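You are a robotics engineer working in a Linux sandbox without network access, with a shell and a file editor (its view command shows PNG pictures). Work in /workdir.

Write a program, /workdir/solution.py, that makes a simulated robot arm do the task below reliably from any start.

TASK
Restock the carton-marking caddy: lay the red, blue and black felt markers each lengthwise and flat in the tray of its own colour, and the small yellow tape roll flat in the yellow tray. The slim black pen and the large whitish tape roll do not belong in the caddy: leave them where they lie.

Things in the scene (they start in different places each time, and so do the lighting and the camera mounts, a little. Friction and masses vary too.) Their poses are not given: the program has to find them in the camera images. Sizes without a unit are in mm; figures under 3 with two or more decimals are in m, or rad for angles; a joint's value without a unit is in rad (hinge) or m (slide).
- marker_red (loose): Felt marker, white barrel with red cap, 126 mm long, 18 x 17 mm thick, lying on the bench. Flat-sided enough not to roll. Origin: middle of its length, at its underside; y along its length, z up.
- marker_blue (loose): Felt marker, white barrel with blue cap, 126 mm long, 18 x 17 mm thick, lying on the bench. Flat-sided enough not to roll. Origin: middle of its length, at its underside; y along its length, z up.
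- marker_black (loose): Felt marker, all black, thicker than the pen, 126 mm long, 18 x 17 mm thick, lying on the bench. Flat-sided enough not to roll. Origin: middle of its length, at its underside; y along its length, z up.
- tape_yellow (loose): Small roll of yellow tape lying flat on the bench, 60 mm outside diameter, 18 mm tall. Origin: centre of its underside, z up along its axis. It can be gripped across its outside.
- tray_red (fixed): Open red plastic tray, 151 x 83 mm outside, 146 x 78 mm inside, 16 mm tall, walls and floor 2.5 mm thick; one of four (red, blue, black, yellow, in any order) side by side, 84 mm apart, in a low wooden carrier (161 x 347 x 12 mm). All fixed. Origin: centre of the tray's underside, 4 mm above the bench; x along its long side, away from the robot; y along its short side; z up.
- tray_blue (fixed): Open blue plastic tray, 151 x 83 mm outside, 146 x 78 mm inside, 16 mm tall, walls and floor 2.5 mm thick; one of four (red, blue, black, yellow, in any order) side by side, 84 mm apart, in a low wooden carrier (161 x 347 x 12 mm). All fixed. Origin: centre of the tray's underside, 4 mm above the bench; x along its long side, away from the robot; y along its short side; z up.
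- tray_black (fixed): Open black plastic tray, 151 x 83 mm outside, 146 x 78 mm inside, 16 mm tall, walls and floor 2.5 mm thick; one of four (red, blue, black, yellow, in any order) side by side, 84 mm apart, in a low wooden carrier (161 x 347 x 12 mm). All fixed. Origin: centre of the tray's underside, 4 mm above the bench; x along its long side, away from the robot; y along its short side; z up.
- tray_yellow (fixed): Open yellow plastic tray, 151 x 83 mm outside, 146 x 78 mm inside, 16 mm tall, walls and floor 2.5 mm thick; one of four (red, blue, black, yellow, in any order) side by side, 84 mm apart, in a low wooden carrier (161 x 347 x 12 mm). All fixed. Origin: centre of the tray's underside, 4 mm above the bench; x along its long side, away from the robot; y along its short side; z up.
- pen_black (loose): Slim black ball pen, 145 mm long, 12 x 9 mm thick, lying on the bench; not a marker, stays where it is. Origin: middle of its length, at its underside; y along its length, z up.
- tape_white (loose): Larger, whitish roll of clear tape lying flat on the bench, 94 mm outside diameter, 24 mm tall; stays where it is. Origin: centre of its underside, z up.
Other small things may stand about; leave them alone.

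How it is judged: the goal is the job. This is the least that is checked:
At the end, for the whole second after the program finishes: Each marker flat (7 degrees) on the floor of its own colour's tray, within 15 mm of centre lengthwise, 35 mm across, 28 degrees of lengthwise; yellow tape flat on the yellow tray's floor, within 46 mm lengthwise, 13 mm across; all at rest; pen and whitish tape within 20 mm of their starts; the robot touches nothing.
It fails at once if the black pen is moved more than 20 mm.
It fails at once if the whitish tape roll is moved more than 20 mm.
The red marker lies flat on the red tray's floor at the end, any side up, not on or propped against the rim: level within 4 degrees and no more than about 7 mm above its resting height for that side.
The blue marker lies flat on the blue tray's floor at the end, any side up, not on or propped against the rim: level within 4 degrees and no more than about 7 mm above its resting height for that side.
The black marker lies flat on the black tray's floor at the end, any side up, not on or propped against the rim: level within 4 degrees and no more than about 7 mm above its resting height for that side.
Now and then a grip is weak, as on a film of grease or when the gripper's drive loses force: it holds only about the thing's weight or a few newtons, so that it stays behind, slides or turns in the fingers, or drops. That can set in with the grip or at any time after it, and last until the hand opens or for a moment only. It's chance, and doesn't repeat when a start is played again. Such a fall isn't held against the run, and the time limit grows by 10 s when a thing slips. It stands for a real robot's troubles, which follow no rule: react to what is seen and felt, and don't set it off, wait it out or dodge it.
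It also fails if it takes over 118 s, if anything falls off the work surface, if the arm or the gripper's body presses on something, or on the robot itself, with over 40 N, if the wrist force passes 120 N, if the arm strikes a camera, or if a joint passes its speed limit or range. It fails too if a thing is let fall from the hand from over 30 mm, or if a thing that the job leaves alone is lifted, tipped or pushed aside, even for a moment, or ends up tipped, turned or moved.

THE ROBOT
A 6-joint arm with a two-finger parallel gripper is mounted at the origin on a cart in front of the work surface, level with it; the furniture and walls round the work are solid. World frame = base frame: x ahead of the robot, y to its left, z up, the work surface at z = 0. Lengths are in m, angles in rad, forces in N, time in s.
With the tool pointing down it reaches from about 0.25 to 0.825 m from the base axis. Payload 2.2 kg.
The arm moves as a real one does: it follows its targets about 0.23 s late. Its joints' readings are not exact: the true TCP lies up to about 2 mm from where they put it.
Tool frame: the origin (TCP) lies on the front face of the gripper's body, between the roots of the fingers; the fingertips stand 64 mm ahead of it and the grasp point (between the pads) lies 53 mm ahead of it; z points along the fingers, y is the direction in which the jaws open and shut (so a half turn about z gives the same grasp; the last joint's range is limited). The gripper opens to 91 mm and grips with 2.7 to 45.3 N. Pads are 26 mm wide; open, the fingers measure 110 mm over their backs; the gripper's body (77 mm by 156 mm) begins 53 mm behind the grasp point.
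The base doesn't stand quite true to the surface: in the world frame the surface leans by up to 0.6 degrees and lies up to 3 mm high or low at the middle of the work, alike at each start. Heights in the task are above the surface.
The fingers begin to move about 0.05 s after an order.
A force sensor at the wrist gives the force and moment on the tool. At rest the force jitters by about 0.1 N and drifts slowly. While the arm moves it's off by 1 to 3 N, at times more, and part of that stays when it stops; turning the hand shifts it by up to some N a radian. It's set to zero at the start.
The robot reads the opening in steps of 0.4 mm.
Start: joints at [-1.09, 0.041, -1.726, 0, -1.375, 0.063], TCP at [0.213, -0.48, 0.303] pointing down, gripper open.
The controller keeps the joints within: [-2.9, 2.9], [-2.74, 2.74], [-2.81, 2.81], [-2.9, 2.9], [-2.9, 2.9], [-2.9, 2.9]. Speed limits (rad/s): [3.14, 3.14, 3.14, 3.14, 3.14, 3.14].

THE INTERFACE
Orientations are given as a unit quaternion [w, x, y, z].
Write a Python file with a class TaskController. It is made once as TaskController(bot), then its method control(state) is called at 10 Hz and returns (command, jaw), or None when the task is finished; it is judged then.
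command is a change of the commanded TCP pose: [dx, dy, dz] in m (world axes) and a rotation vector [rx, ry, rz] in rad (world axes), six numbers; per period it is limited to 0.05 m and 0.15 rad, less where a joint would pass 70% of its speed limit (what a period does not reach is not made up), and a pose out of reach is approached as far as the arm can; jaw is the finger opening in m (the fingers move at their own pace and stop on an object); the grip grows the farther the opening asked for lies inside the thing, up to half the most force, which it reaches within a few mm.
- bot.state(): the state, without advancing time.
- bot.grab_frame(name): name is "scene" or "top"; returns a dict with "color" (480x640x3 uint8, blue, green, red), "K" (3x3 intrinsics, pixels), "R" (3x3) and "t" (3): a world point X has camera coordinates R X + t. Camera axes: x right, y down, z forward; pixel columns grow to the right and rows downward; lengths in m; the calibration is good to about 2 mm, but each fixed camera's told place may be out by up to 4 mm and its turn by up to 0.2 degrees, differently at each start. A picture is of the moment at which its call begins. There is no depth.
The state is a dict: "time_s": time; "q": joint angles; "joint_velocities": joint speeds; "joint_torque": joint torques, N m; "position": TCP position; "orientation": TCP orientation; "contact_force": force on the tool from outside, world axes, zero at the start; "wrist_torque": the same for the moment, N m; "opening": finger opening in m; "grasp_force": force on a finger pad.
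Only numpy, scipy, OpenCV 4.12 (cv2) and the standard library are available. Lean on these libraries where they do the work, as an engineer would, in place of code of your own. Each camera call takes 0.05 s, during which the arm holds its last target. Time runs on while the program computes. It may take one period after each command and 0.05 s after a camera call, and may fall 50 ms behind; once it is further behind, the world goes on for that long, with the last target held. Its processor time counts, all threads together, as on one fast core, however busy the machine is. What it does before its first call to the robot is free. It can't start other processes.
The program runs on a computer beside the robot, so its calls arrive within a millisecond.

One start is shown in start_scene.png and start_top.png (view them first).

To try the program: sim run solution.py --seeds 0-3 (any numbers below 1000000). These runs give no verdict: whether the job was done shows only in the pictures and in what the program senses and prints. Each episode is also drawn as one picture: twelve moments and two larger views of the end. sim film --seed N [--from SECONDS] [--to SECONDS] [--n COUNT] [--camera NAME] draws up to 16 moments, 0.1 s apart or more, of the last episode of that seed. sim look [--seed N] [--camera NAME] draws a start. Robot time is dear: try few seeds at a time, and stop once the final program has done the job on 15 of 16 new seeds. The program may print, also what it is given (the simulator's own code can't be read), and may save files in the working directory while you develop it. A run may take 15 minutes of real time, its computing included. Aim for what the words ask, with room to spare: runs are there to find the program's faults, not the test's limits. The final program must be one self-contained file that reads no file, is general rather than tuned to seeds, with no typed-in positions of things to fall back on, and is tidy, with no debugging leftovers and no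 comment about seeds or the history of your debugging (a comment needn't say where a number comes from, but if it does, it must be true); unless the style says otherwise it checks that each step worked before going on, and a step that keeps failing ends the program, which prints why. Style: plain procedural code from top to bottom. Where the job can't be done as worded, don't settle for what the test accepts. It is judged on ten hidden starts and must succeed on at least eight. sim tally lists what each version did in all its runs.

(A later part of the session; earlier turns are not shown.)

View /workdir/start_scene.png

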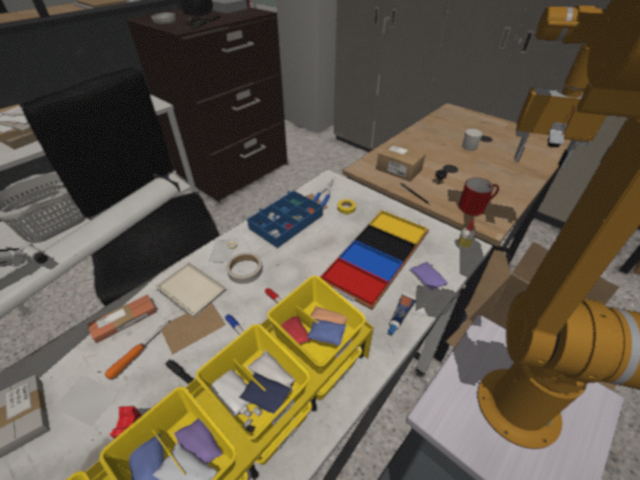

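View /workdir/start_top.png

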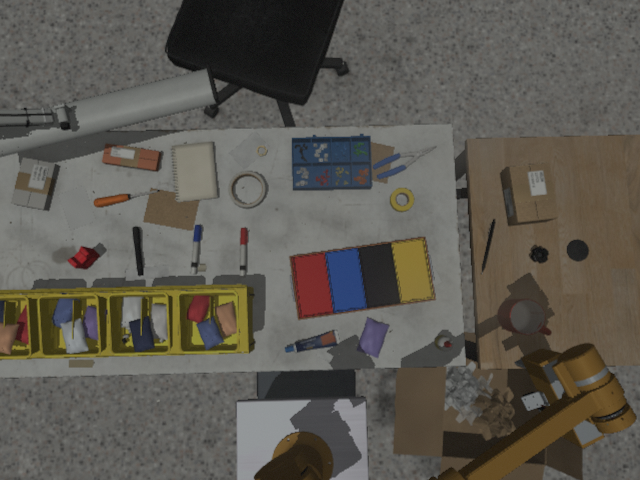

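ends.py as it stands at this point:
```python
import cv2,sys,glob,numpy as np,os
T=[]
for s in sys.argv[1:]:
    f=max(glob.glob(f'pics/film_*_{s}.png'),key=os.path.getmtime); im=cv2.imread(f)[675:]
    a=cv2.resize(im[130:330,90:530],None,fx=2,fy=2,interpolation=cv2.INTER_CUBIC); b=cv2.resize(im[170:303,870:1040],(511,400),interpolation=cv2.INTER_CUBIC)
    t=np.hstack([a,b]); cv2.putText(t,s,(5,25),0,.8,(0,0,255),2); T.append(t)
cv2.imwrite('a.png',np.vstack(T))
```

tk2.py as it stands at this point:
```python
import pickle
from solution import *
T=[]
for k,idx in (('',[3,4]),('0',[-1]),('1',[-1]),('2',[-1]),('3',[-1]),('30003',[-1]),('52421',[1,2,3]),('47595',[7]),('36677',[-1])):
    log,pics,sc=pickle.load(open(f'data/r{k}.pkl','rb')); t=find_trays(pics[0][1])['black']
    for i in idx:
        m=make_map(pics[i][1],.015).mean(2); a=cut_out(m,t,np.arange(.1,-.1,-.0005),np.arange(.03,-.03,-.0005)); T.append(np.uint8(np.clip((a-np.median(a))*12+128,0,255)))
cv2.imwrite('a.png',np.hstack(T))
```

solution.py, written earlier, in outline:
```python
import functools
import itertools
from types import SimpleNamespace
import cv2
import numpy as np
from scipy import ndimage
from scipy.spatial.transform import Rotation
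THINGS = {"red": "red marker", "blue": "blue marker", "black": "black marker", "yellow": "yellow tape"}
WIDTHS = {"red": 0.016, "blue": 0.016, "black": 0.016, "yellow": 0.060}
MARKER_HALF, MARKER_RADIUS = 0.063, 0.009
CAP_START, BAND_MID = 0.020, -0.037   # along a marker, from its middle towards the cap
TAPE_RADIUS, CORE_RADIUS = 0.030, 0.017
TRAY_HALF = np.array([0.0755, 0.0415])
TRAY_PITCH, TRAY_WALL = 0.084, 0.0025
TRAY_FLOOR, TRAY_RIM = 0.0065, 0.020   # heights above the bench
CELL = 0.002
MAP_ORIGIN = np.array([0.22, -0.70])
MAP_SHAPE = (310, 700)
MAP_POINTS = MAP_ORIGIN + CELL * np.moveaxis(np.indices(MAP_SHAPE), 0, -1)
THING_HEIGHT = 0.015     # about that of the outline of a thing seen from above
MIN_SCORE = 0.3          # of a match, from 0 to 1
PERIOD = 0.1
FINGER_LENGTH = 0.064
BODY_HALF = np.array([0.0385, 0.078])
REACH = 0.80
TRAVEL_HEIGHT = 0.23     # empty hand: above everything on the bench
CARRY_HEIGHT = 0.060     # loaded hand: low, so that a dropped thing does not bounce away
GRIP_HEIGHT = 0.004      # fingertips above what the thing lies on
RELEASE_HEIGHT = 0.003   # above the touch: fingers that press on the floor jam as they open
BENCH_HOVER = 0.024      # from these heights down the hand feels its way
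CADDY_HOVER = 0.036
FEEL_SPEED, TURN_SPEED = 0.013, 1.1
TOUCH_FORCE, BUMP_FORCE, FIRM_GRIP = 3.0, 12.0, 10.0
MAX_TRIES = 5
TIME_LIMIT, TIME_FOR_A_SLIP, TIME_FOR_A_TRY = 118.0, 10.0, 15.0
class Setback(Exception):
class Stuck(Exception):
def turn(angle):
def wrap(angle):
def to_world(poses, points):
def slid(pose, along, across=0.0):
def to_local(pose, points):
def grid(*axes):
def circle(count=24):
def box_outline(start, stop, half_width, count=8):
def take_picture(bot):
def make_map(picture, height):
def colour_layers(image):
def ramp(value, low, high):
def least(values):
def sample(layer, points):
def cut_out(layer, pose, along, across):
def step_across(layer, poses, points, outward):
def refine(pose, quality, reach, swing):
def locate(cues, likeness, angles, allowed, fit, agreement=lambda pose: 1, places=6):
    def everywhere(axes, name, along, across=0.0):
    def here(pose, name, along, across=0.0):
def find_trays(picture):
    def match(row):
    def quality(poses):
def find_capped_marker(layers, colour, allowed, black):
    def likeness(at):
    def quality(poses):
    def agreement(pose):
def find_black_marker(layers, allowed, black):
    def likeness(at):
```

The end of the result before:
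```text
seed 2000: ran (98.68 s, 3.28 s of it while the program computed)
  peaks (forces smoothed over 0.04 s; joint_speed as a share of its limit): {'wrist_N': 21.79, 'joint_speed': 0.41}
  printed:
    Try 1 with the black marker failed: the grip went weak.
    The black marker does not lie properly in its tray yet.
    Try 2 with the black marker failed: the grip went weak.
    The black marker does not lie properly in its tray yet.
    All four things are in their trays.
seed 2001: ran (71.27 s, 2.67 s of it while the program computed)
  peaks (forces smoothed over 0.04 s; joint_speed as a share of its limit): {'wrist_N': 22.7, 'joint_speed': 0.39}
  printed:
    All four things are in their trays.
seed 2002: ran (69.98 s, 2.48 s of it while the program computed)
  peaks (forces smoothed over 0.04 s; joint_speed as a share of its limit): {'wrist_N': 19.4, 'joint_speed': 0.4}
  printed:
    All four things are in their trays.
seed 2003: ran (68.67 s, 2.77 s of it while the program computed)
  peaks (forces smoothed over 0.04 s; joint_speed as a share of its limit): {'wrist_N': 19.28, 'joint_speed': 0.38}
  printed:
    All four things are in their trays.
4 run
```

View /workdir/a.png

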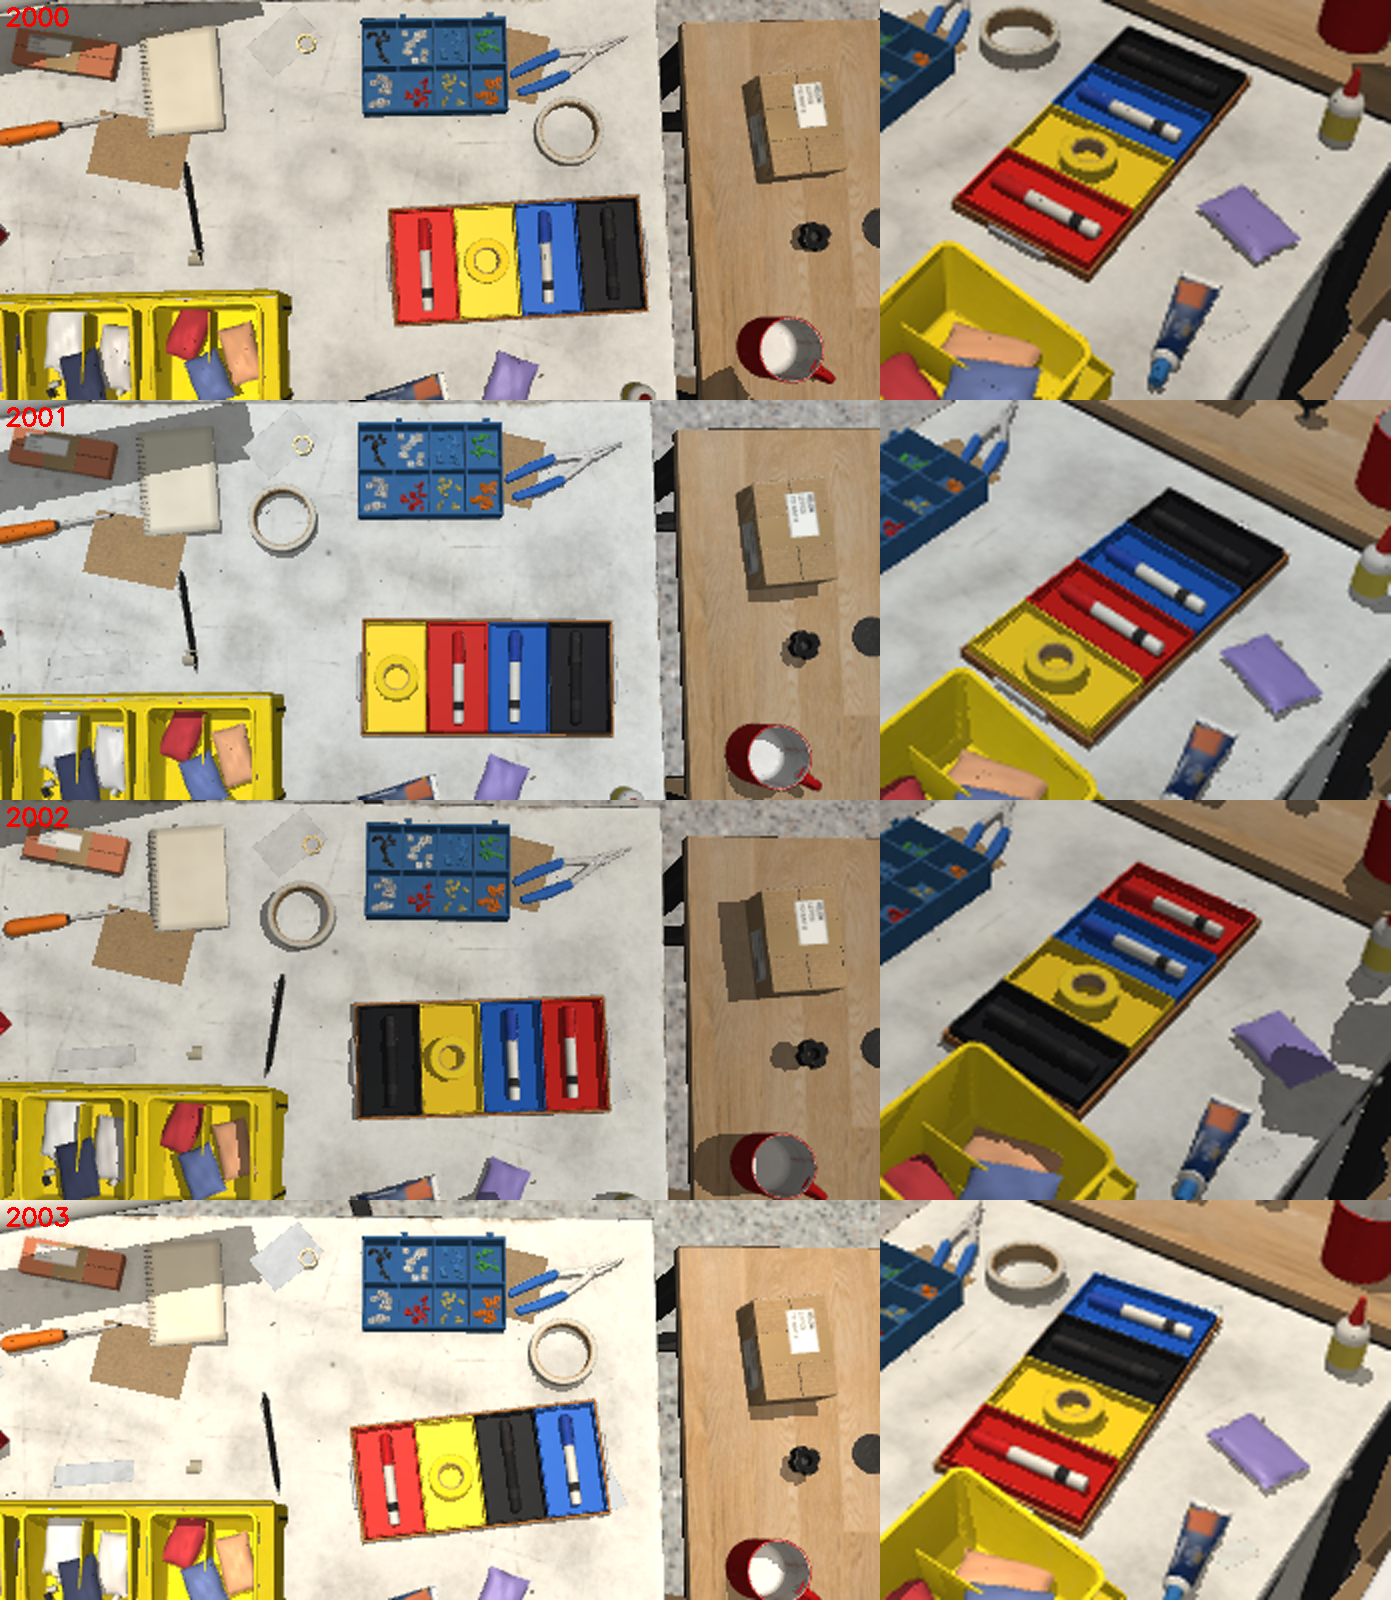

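```bash
cd /workdir; sim run solution.py --seeds 2004-2007 | grep -v drawn; python3 ends.py 2004 2005 2006 2007
```

View /workdir/a.png

```text
seed 2004: ran (65.41 s, 2.31 s of it while the program computed)
  peaks (forces smoothed over 0.04 s; joint_speed as a share of its limit): {'wrist_N': 22.93, 'joint_speed': 0.42}
  printed:
    All four things are in their trays.
    The last picture does not confirm that for the black marker.
seed 2005: ran (71.69 s, 2.39 s of it while the program computed)
  peaks (forces smoothed over 0.04 s; joint_speed as a share of its limit): {'wrist_N': 22.58, 'joint_speed': 0.38}
  printed:
    All four things are in their trays.
seed 2006: ran (85.25 s, 2.65 s of it while the program computed)
  peaks (forces smoothed over 0.04 s; joint_speed as a share of its limit): {'wrist_N': 23.21, 'joint_speed': 0.38}
  printed:
    Try 1 with the blue marker failed: the grip went weak.
    The blue marker does not lie properly in its tray yet.
    All four things are in their trays.
seed 2007: ran (70.12 s, 2.32 s of it while the program computed)
  peaks (forces smoothed over 0.04 s; joint_speed as a share of its limit): {'wrist_N': 22.76, 'joint_speed': 0.38}
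  printed:
    All four things are in their trays.
4 run
```

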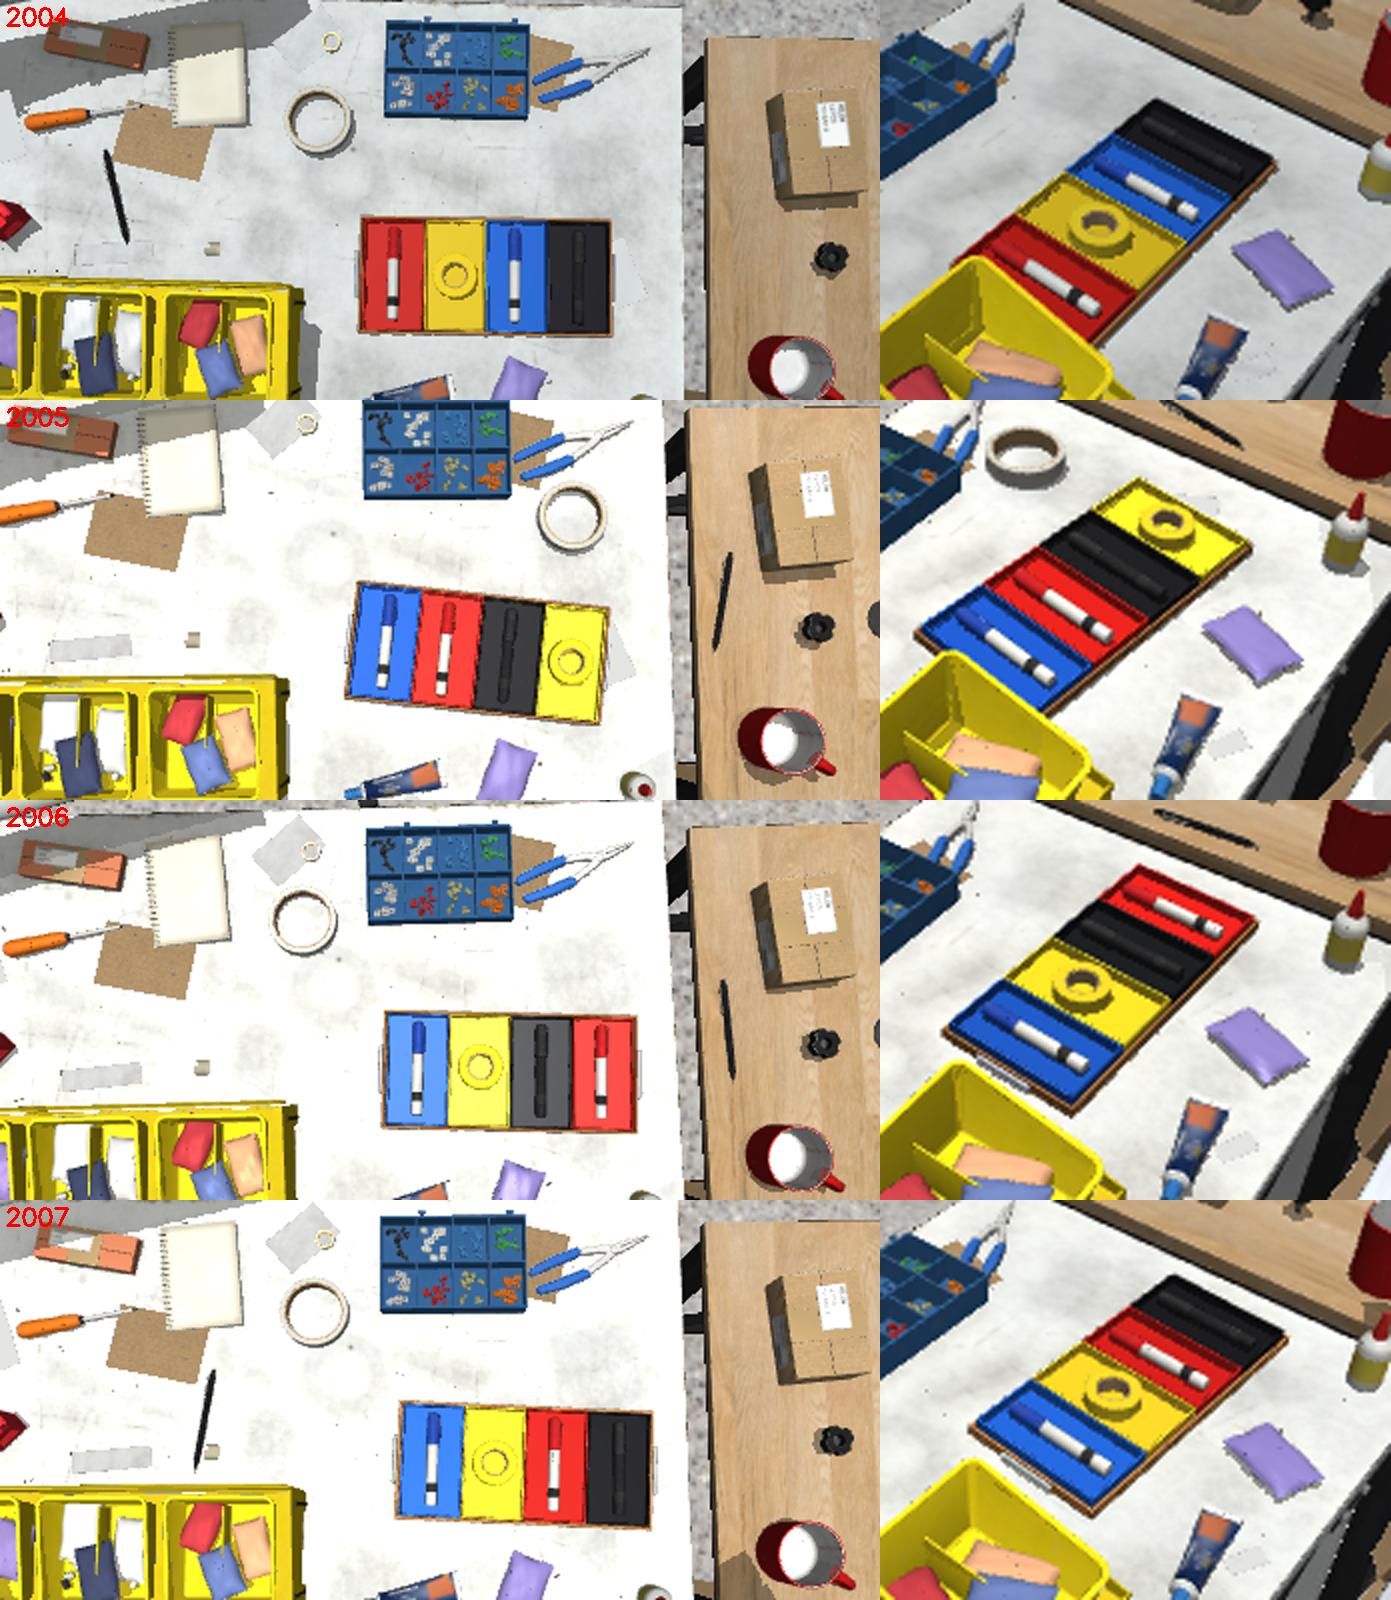

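```bash
cd /workdir; cat solution.py trace.py devtail.py > dev.py; sim run dev.py --seeds 2004-2004 | tee out.txt | grep -E "black|log|ran"; L=$(awk '/ log /{print $2}' out.txt); cat > tk2.py <<E
import pickle
from solution import *
T=[]
log,pics,sc=pickle.load(open('data/r$L.pkl','rb')); t=find_trays(pics[0][1])['black']
for i in range(1,len(pics)):
    ch=change_map(pics[i][1],pics[0][1]); s,p=find_marker_by_change(ch,in_tray(t,MAP_POINTS,0.025)); print(s,None if p is None else to_local(t,p[:2]))
    T.append(np.uint8(np.clip(cut_out(ch,t,np.arange(.12,-.12,-.0005),np.arange(.08,-.08,-.0005))*40,0,255)))
cv2.imwrite('a.png',np.hstack(T))
E
python3 tk2.py
```

View /workdir/a.png

```text
seed 2004: ran (66.34 s, 2.59 s of it while the program computed)
        black [-0.3 -1.6]
        black [-0.3  0.1]
    log 66777
0.27311923821120715 [-0.02565155  0.06616198]
0.6082603335380554 [0.01480811 0.09133228]
0.3560758896849372 [ 0.00095394 -0.00255118]
0.40696202794259245 [-0.00099108 -0.00081426]
```

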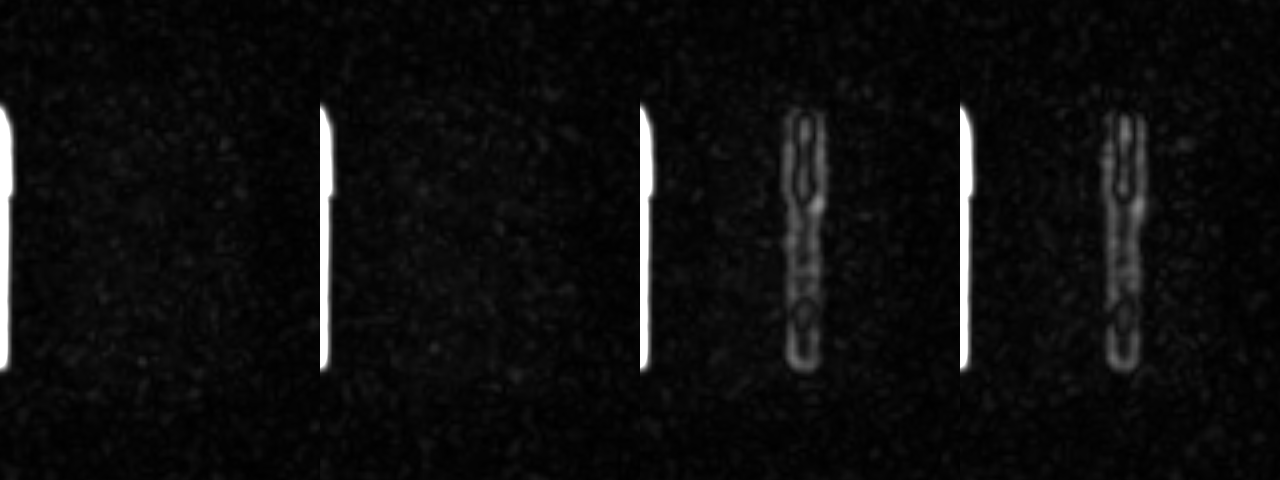

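```bash
cd /workdir; sim run solution.py --seeds 2008-2011 | grep -v drawn; python3 ends.py 2008 2009 2010 2011
```

View /workdir/a.png

```text
seed 2008: ran (71.9 s, 2.6 s of it while the program computed)
  peaks (forces smoothed over 0.04 s; joint_speed as a share of its limit): {'wrist_N': 23.57, 'joint_speed': 0.38}
  printed:
    All four things are in their trays.
seed 2009: ran (86.66 s, 3.06 s of it while the program computed)
  peaks (forces smoothed over 0.04 s; joint_speed as a share of its limit): {'wrist_N': 26.48, 'joint_speed': 0.39}
  printed:
    Try 1 with the red marker failed: the grip went weak.
    The red marker does not lie properly in its tray yet.
    All four things are in their trays.
seed 2010: ran (66.02 s, 2.02 s of it while the program computed)
  peaks (forces smoothed over 0.04 s; joint_speed as a share of its limit): {'wrist_N': 21.03, 'joint_speed': 0.39}
  printed:
    All four things are in their trays.
seed 2011: ran (70.08 s, 2.68 s of it while the program computed)
  peaks (forces smoothed over 0.04 s; joint_speed as a share of its limit): {'wrist_N': 23.5, 'joint_speed': 0.41}
  printed:
    All four things are in their trays.
4 run
```

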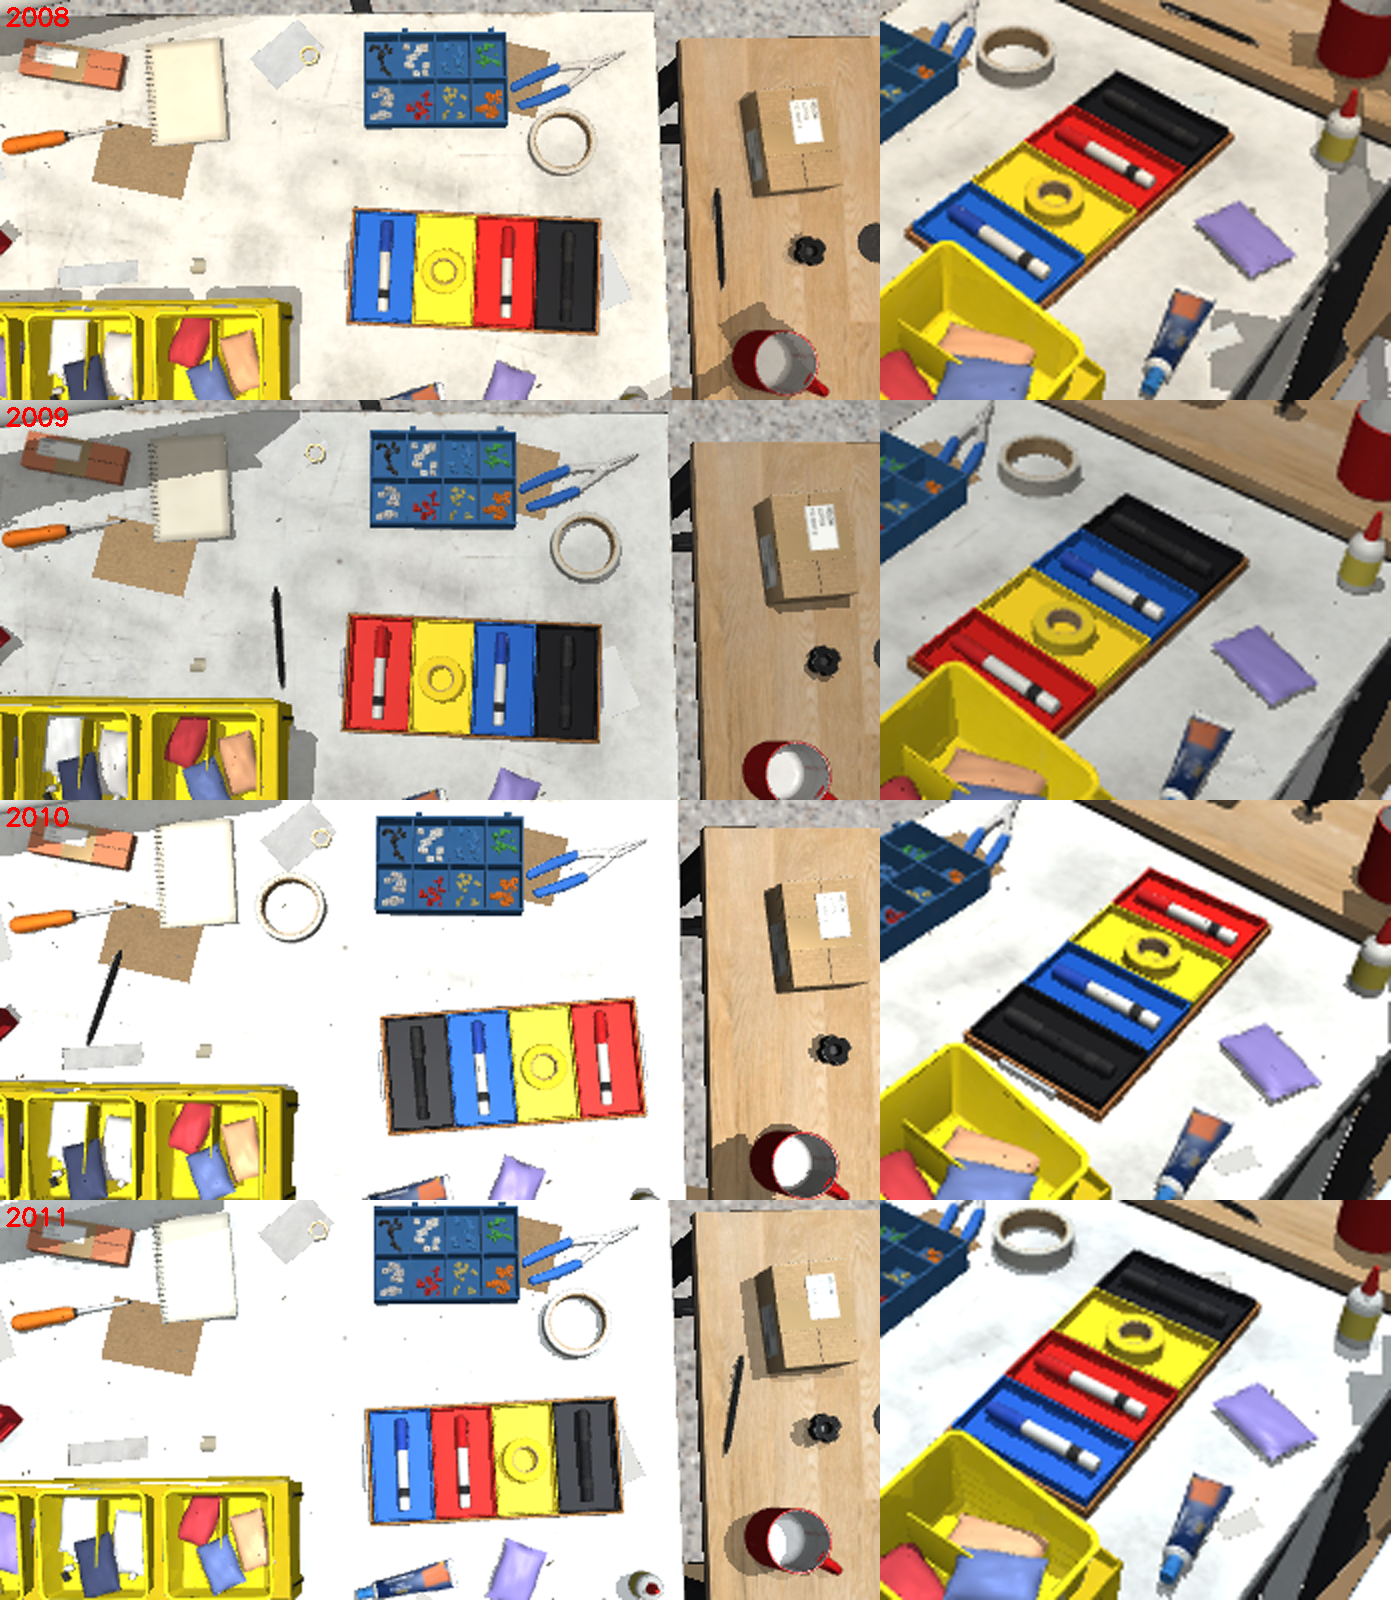

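```bash
cd /workdir; sim run solution.py --seeds 2012-2015 | grep -v drawn; python3 ends.py 2012 2013 2014 2015; sim tally; grep -n "print\|seed" solution.py
```

View /workdir/a.png

```text
seed 2012: ran (72.94 s, 2.54 s of it while the program computed)
  peaks (forces smoothed over 0.04 s; joint_speed as a share of its limit): {'wrist_N': 21.55, 'joint_speed': 0.37}
  printed:
    All four things are in their trays.
    The last picture does not confirm that for the black marker.
seed 2013: ran (67.57 s, 2.57 s of it while the program computed)
  peaks (forces smoothed over 0.04 s; joint_speed as a share of its limit): {'wrist_N': 21.44, 'joint_speed': 0.4}
  printed:
    All four things are in their trays.
seed 2014: ran (70.32 s, 2.02 s of it while the program computed)
  peaks (forces smoothed over 0.04 s; joint_speed as a share of its limit): {'wrist_N': 21.88, 'joint_speed': 0.39}
  printed:
    All four things are in their trays.
seed 2015: ran (68.91 s, 2.61 s of it while the program computed)
  peaks (forces smoothed over 0.04 s; joint_speed as a share of its limit): {'wrist_N': 25.74, 'joint_speed': 0.36}
  printed:
    All four things are in their trays.
4 run
versions 1-2: 13 runs
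version 3, dev.py: 4 runs, on seeds 1-4; peak wrist force 28 N, highest fall 0 mm, largest shift of a thing to be left alone 0 mm
version 4, f1.py: 1 runs, on seeds 5; peak wrist force 35 N, highest fall 0 mm, largest shift of a thing to be left alone 0 mm
version 5, f2.py: 1 runs, on seeds 6; peak wrist force 18 N, highest fall 0 mm, largest shift of a thing to be left alone 0 mm
version 6, f2.py: 1 runs, on seeds 6; peak wrist force 21 N, highest fall 3 mm, largest shift of a thing to be left alone 0 mm
version 7, f1.py: 1 runs, on seeds 7; peak wrist force 22 N, highest fall 2 mm, largest shift of a thing to be left alone 0 mm
version 8, f1.py: 1 runs, on seeds 7; peak wrist force 23 N, highest fall 0 mm, largest shift of a thing to be left alone 0 mm
version 9, f2.py: 1 runs, on seeds 8; peak wrist force 29 N, highest fall 3 mm, largest shift of a thing to be left alone 0 mm
version 10, solution.py: 4 runs, on seeds 1000-1003; peak wrist force 23 N, highest fall 2 mm, largest shift of a thing to be left alone 0 mm
version 11, dev.py: 1 runs, on seeds 1002; peak wrist force 23 N, highest fall 0 mm, largest shift of a thing to be left alone 0 mm
version 12, f1.py: 1 runs, on seeds 1002; peak wrist force 15 N, highest fall 0 mm, largest shift of a thing to be left alone 0 mm
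version 13, solution.py as it stands: 16 runs, on seeds 2000-2015; peak wrist force 26 N, highest fall 0 mm, largest shift of a thing to be left alone 0 mm
version 14, dev.py: 1 runs, on seeds 2004; peak wrist force 23 N, highest fall 0 mm, largest shift of a thing to be left alone 0 mm
384:    footprint = grid(np.linspace(-MARKER_HALF, MARKER_HALF, 43), np.linspace(-0.008, 0.008, 5))
391:        usual = np.median(sample(change, to_world(pose, footprint)))
394:            pose = refine(pose, lambda poses: sample(bar, to_world(poses, footprint)).sum(axis=1), reach, 0.05)
691:        print(f"No firm grip on the {THINGS[name]}: {1000 * state['opening']:.0f} mm, {state['grasp_force']:.1f} N.")
722:        print(f"The {THINGS[name]} met the rim of its tray.")
743:        print(f"The {THINGS[name]} lies too near a tray wall to be gripped; drawing it away.")
838:            print(f"Try {tries[name]} with the {THINGS[name]} failed: {trouble}.")
843:            print(f"The {THINGS[name]} does not lie properly in its tray yet.")
846:    print("All four things are in their trays.")
848:        print(f"The last picture does not confirm that for the {THINGS[name]}.")
859:            print(f"Stopped: {reason}.")
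```

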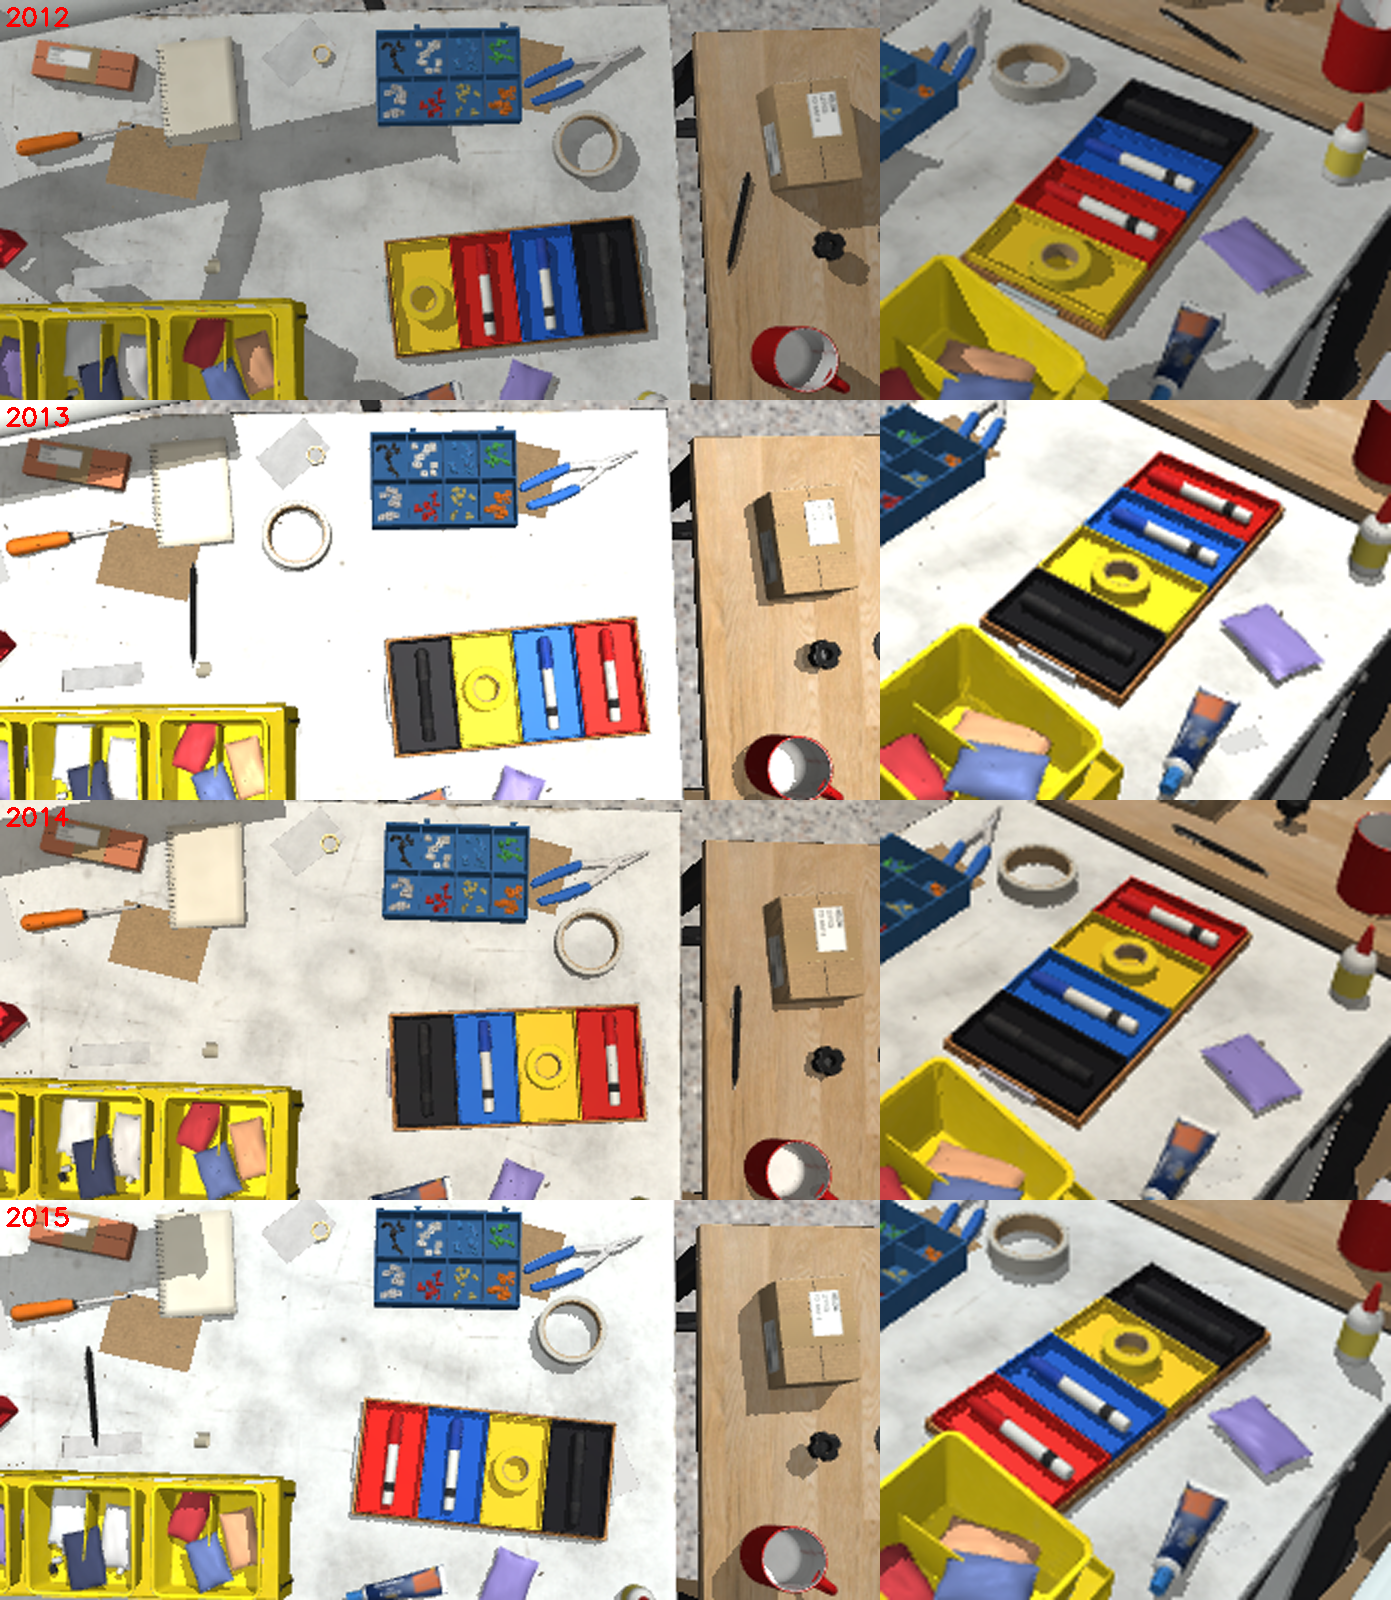

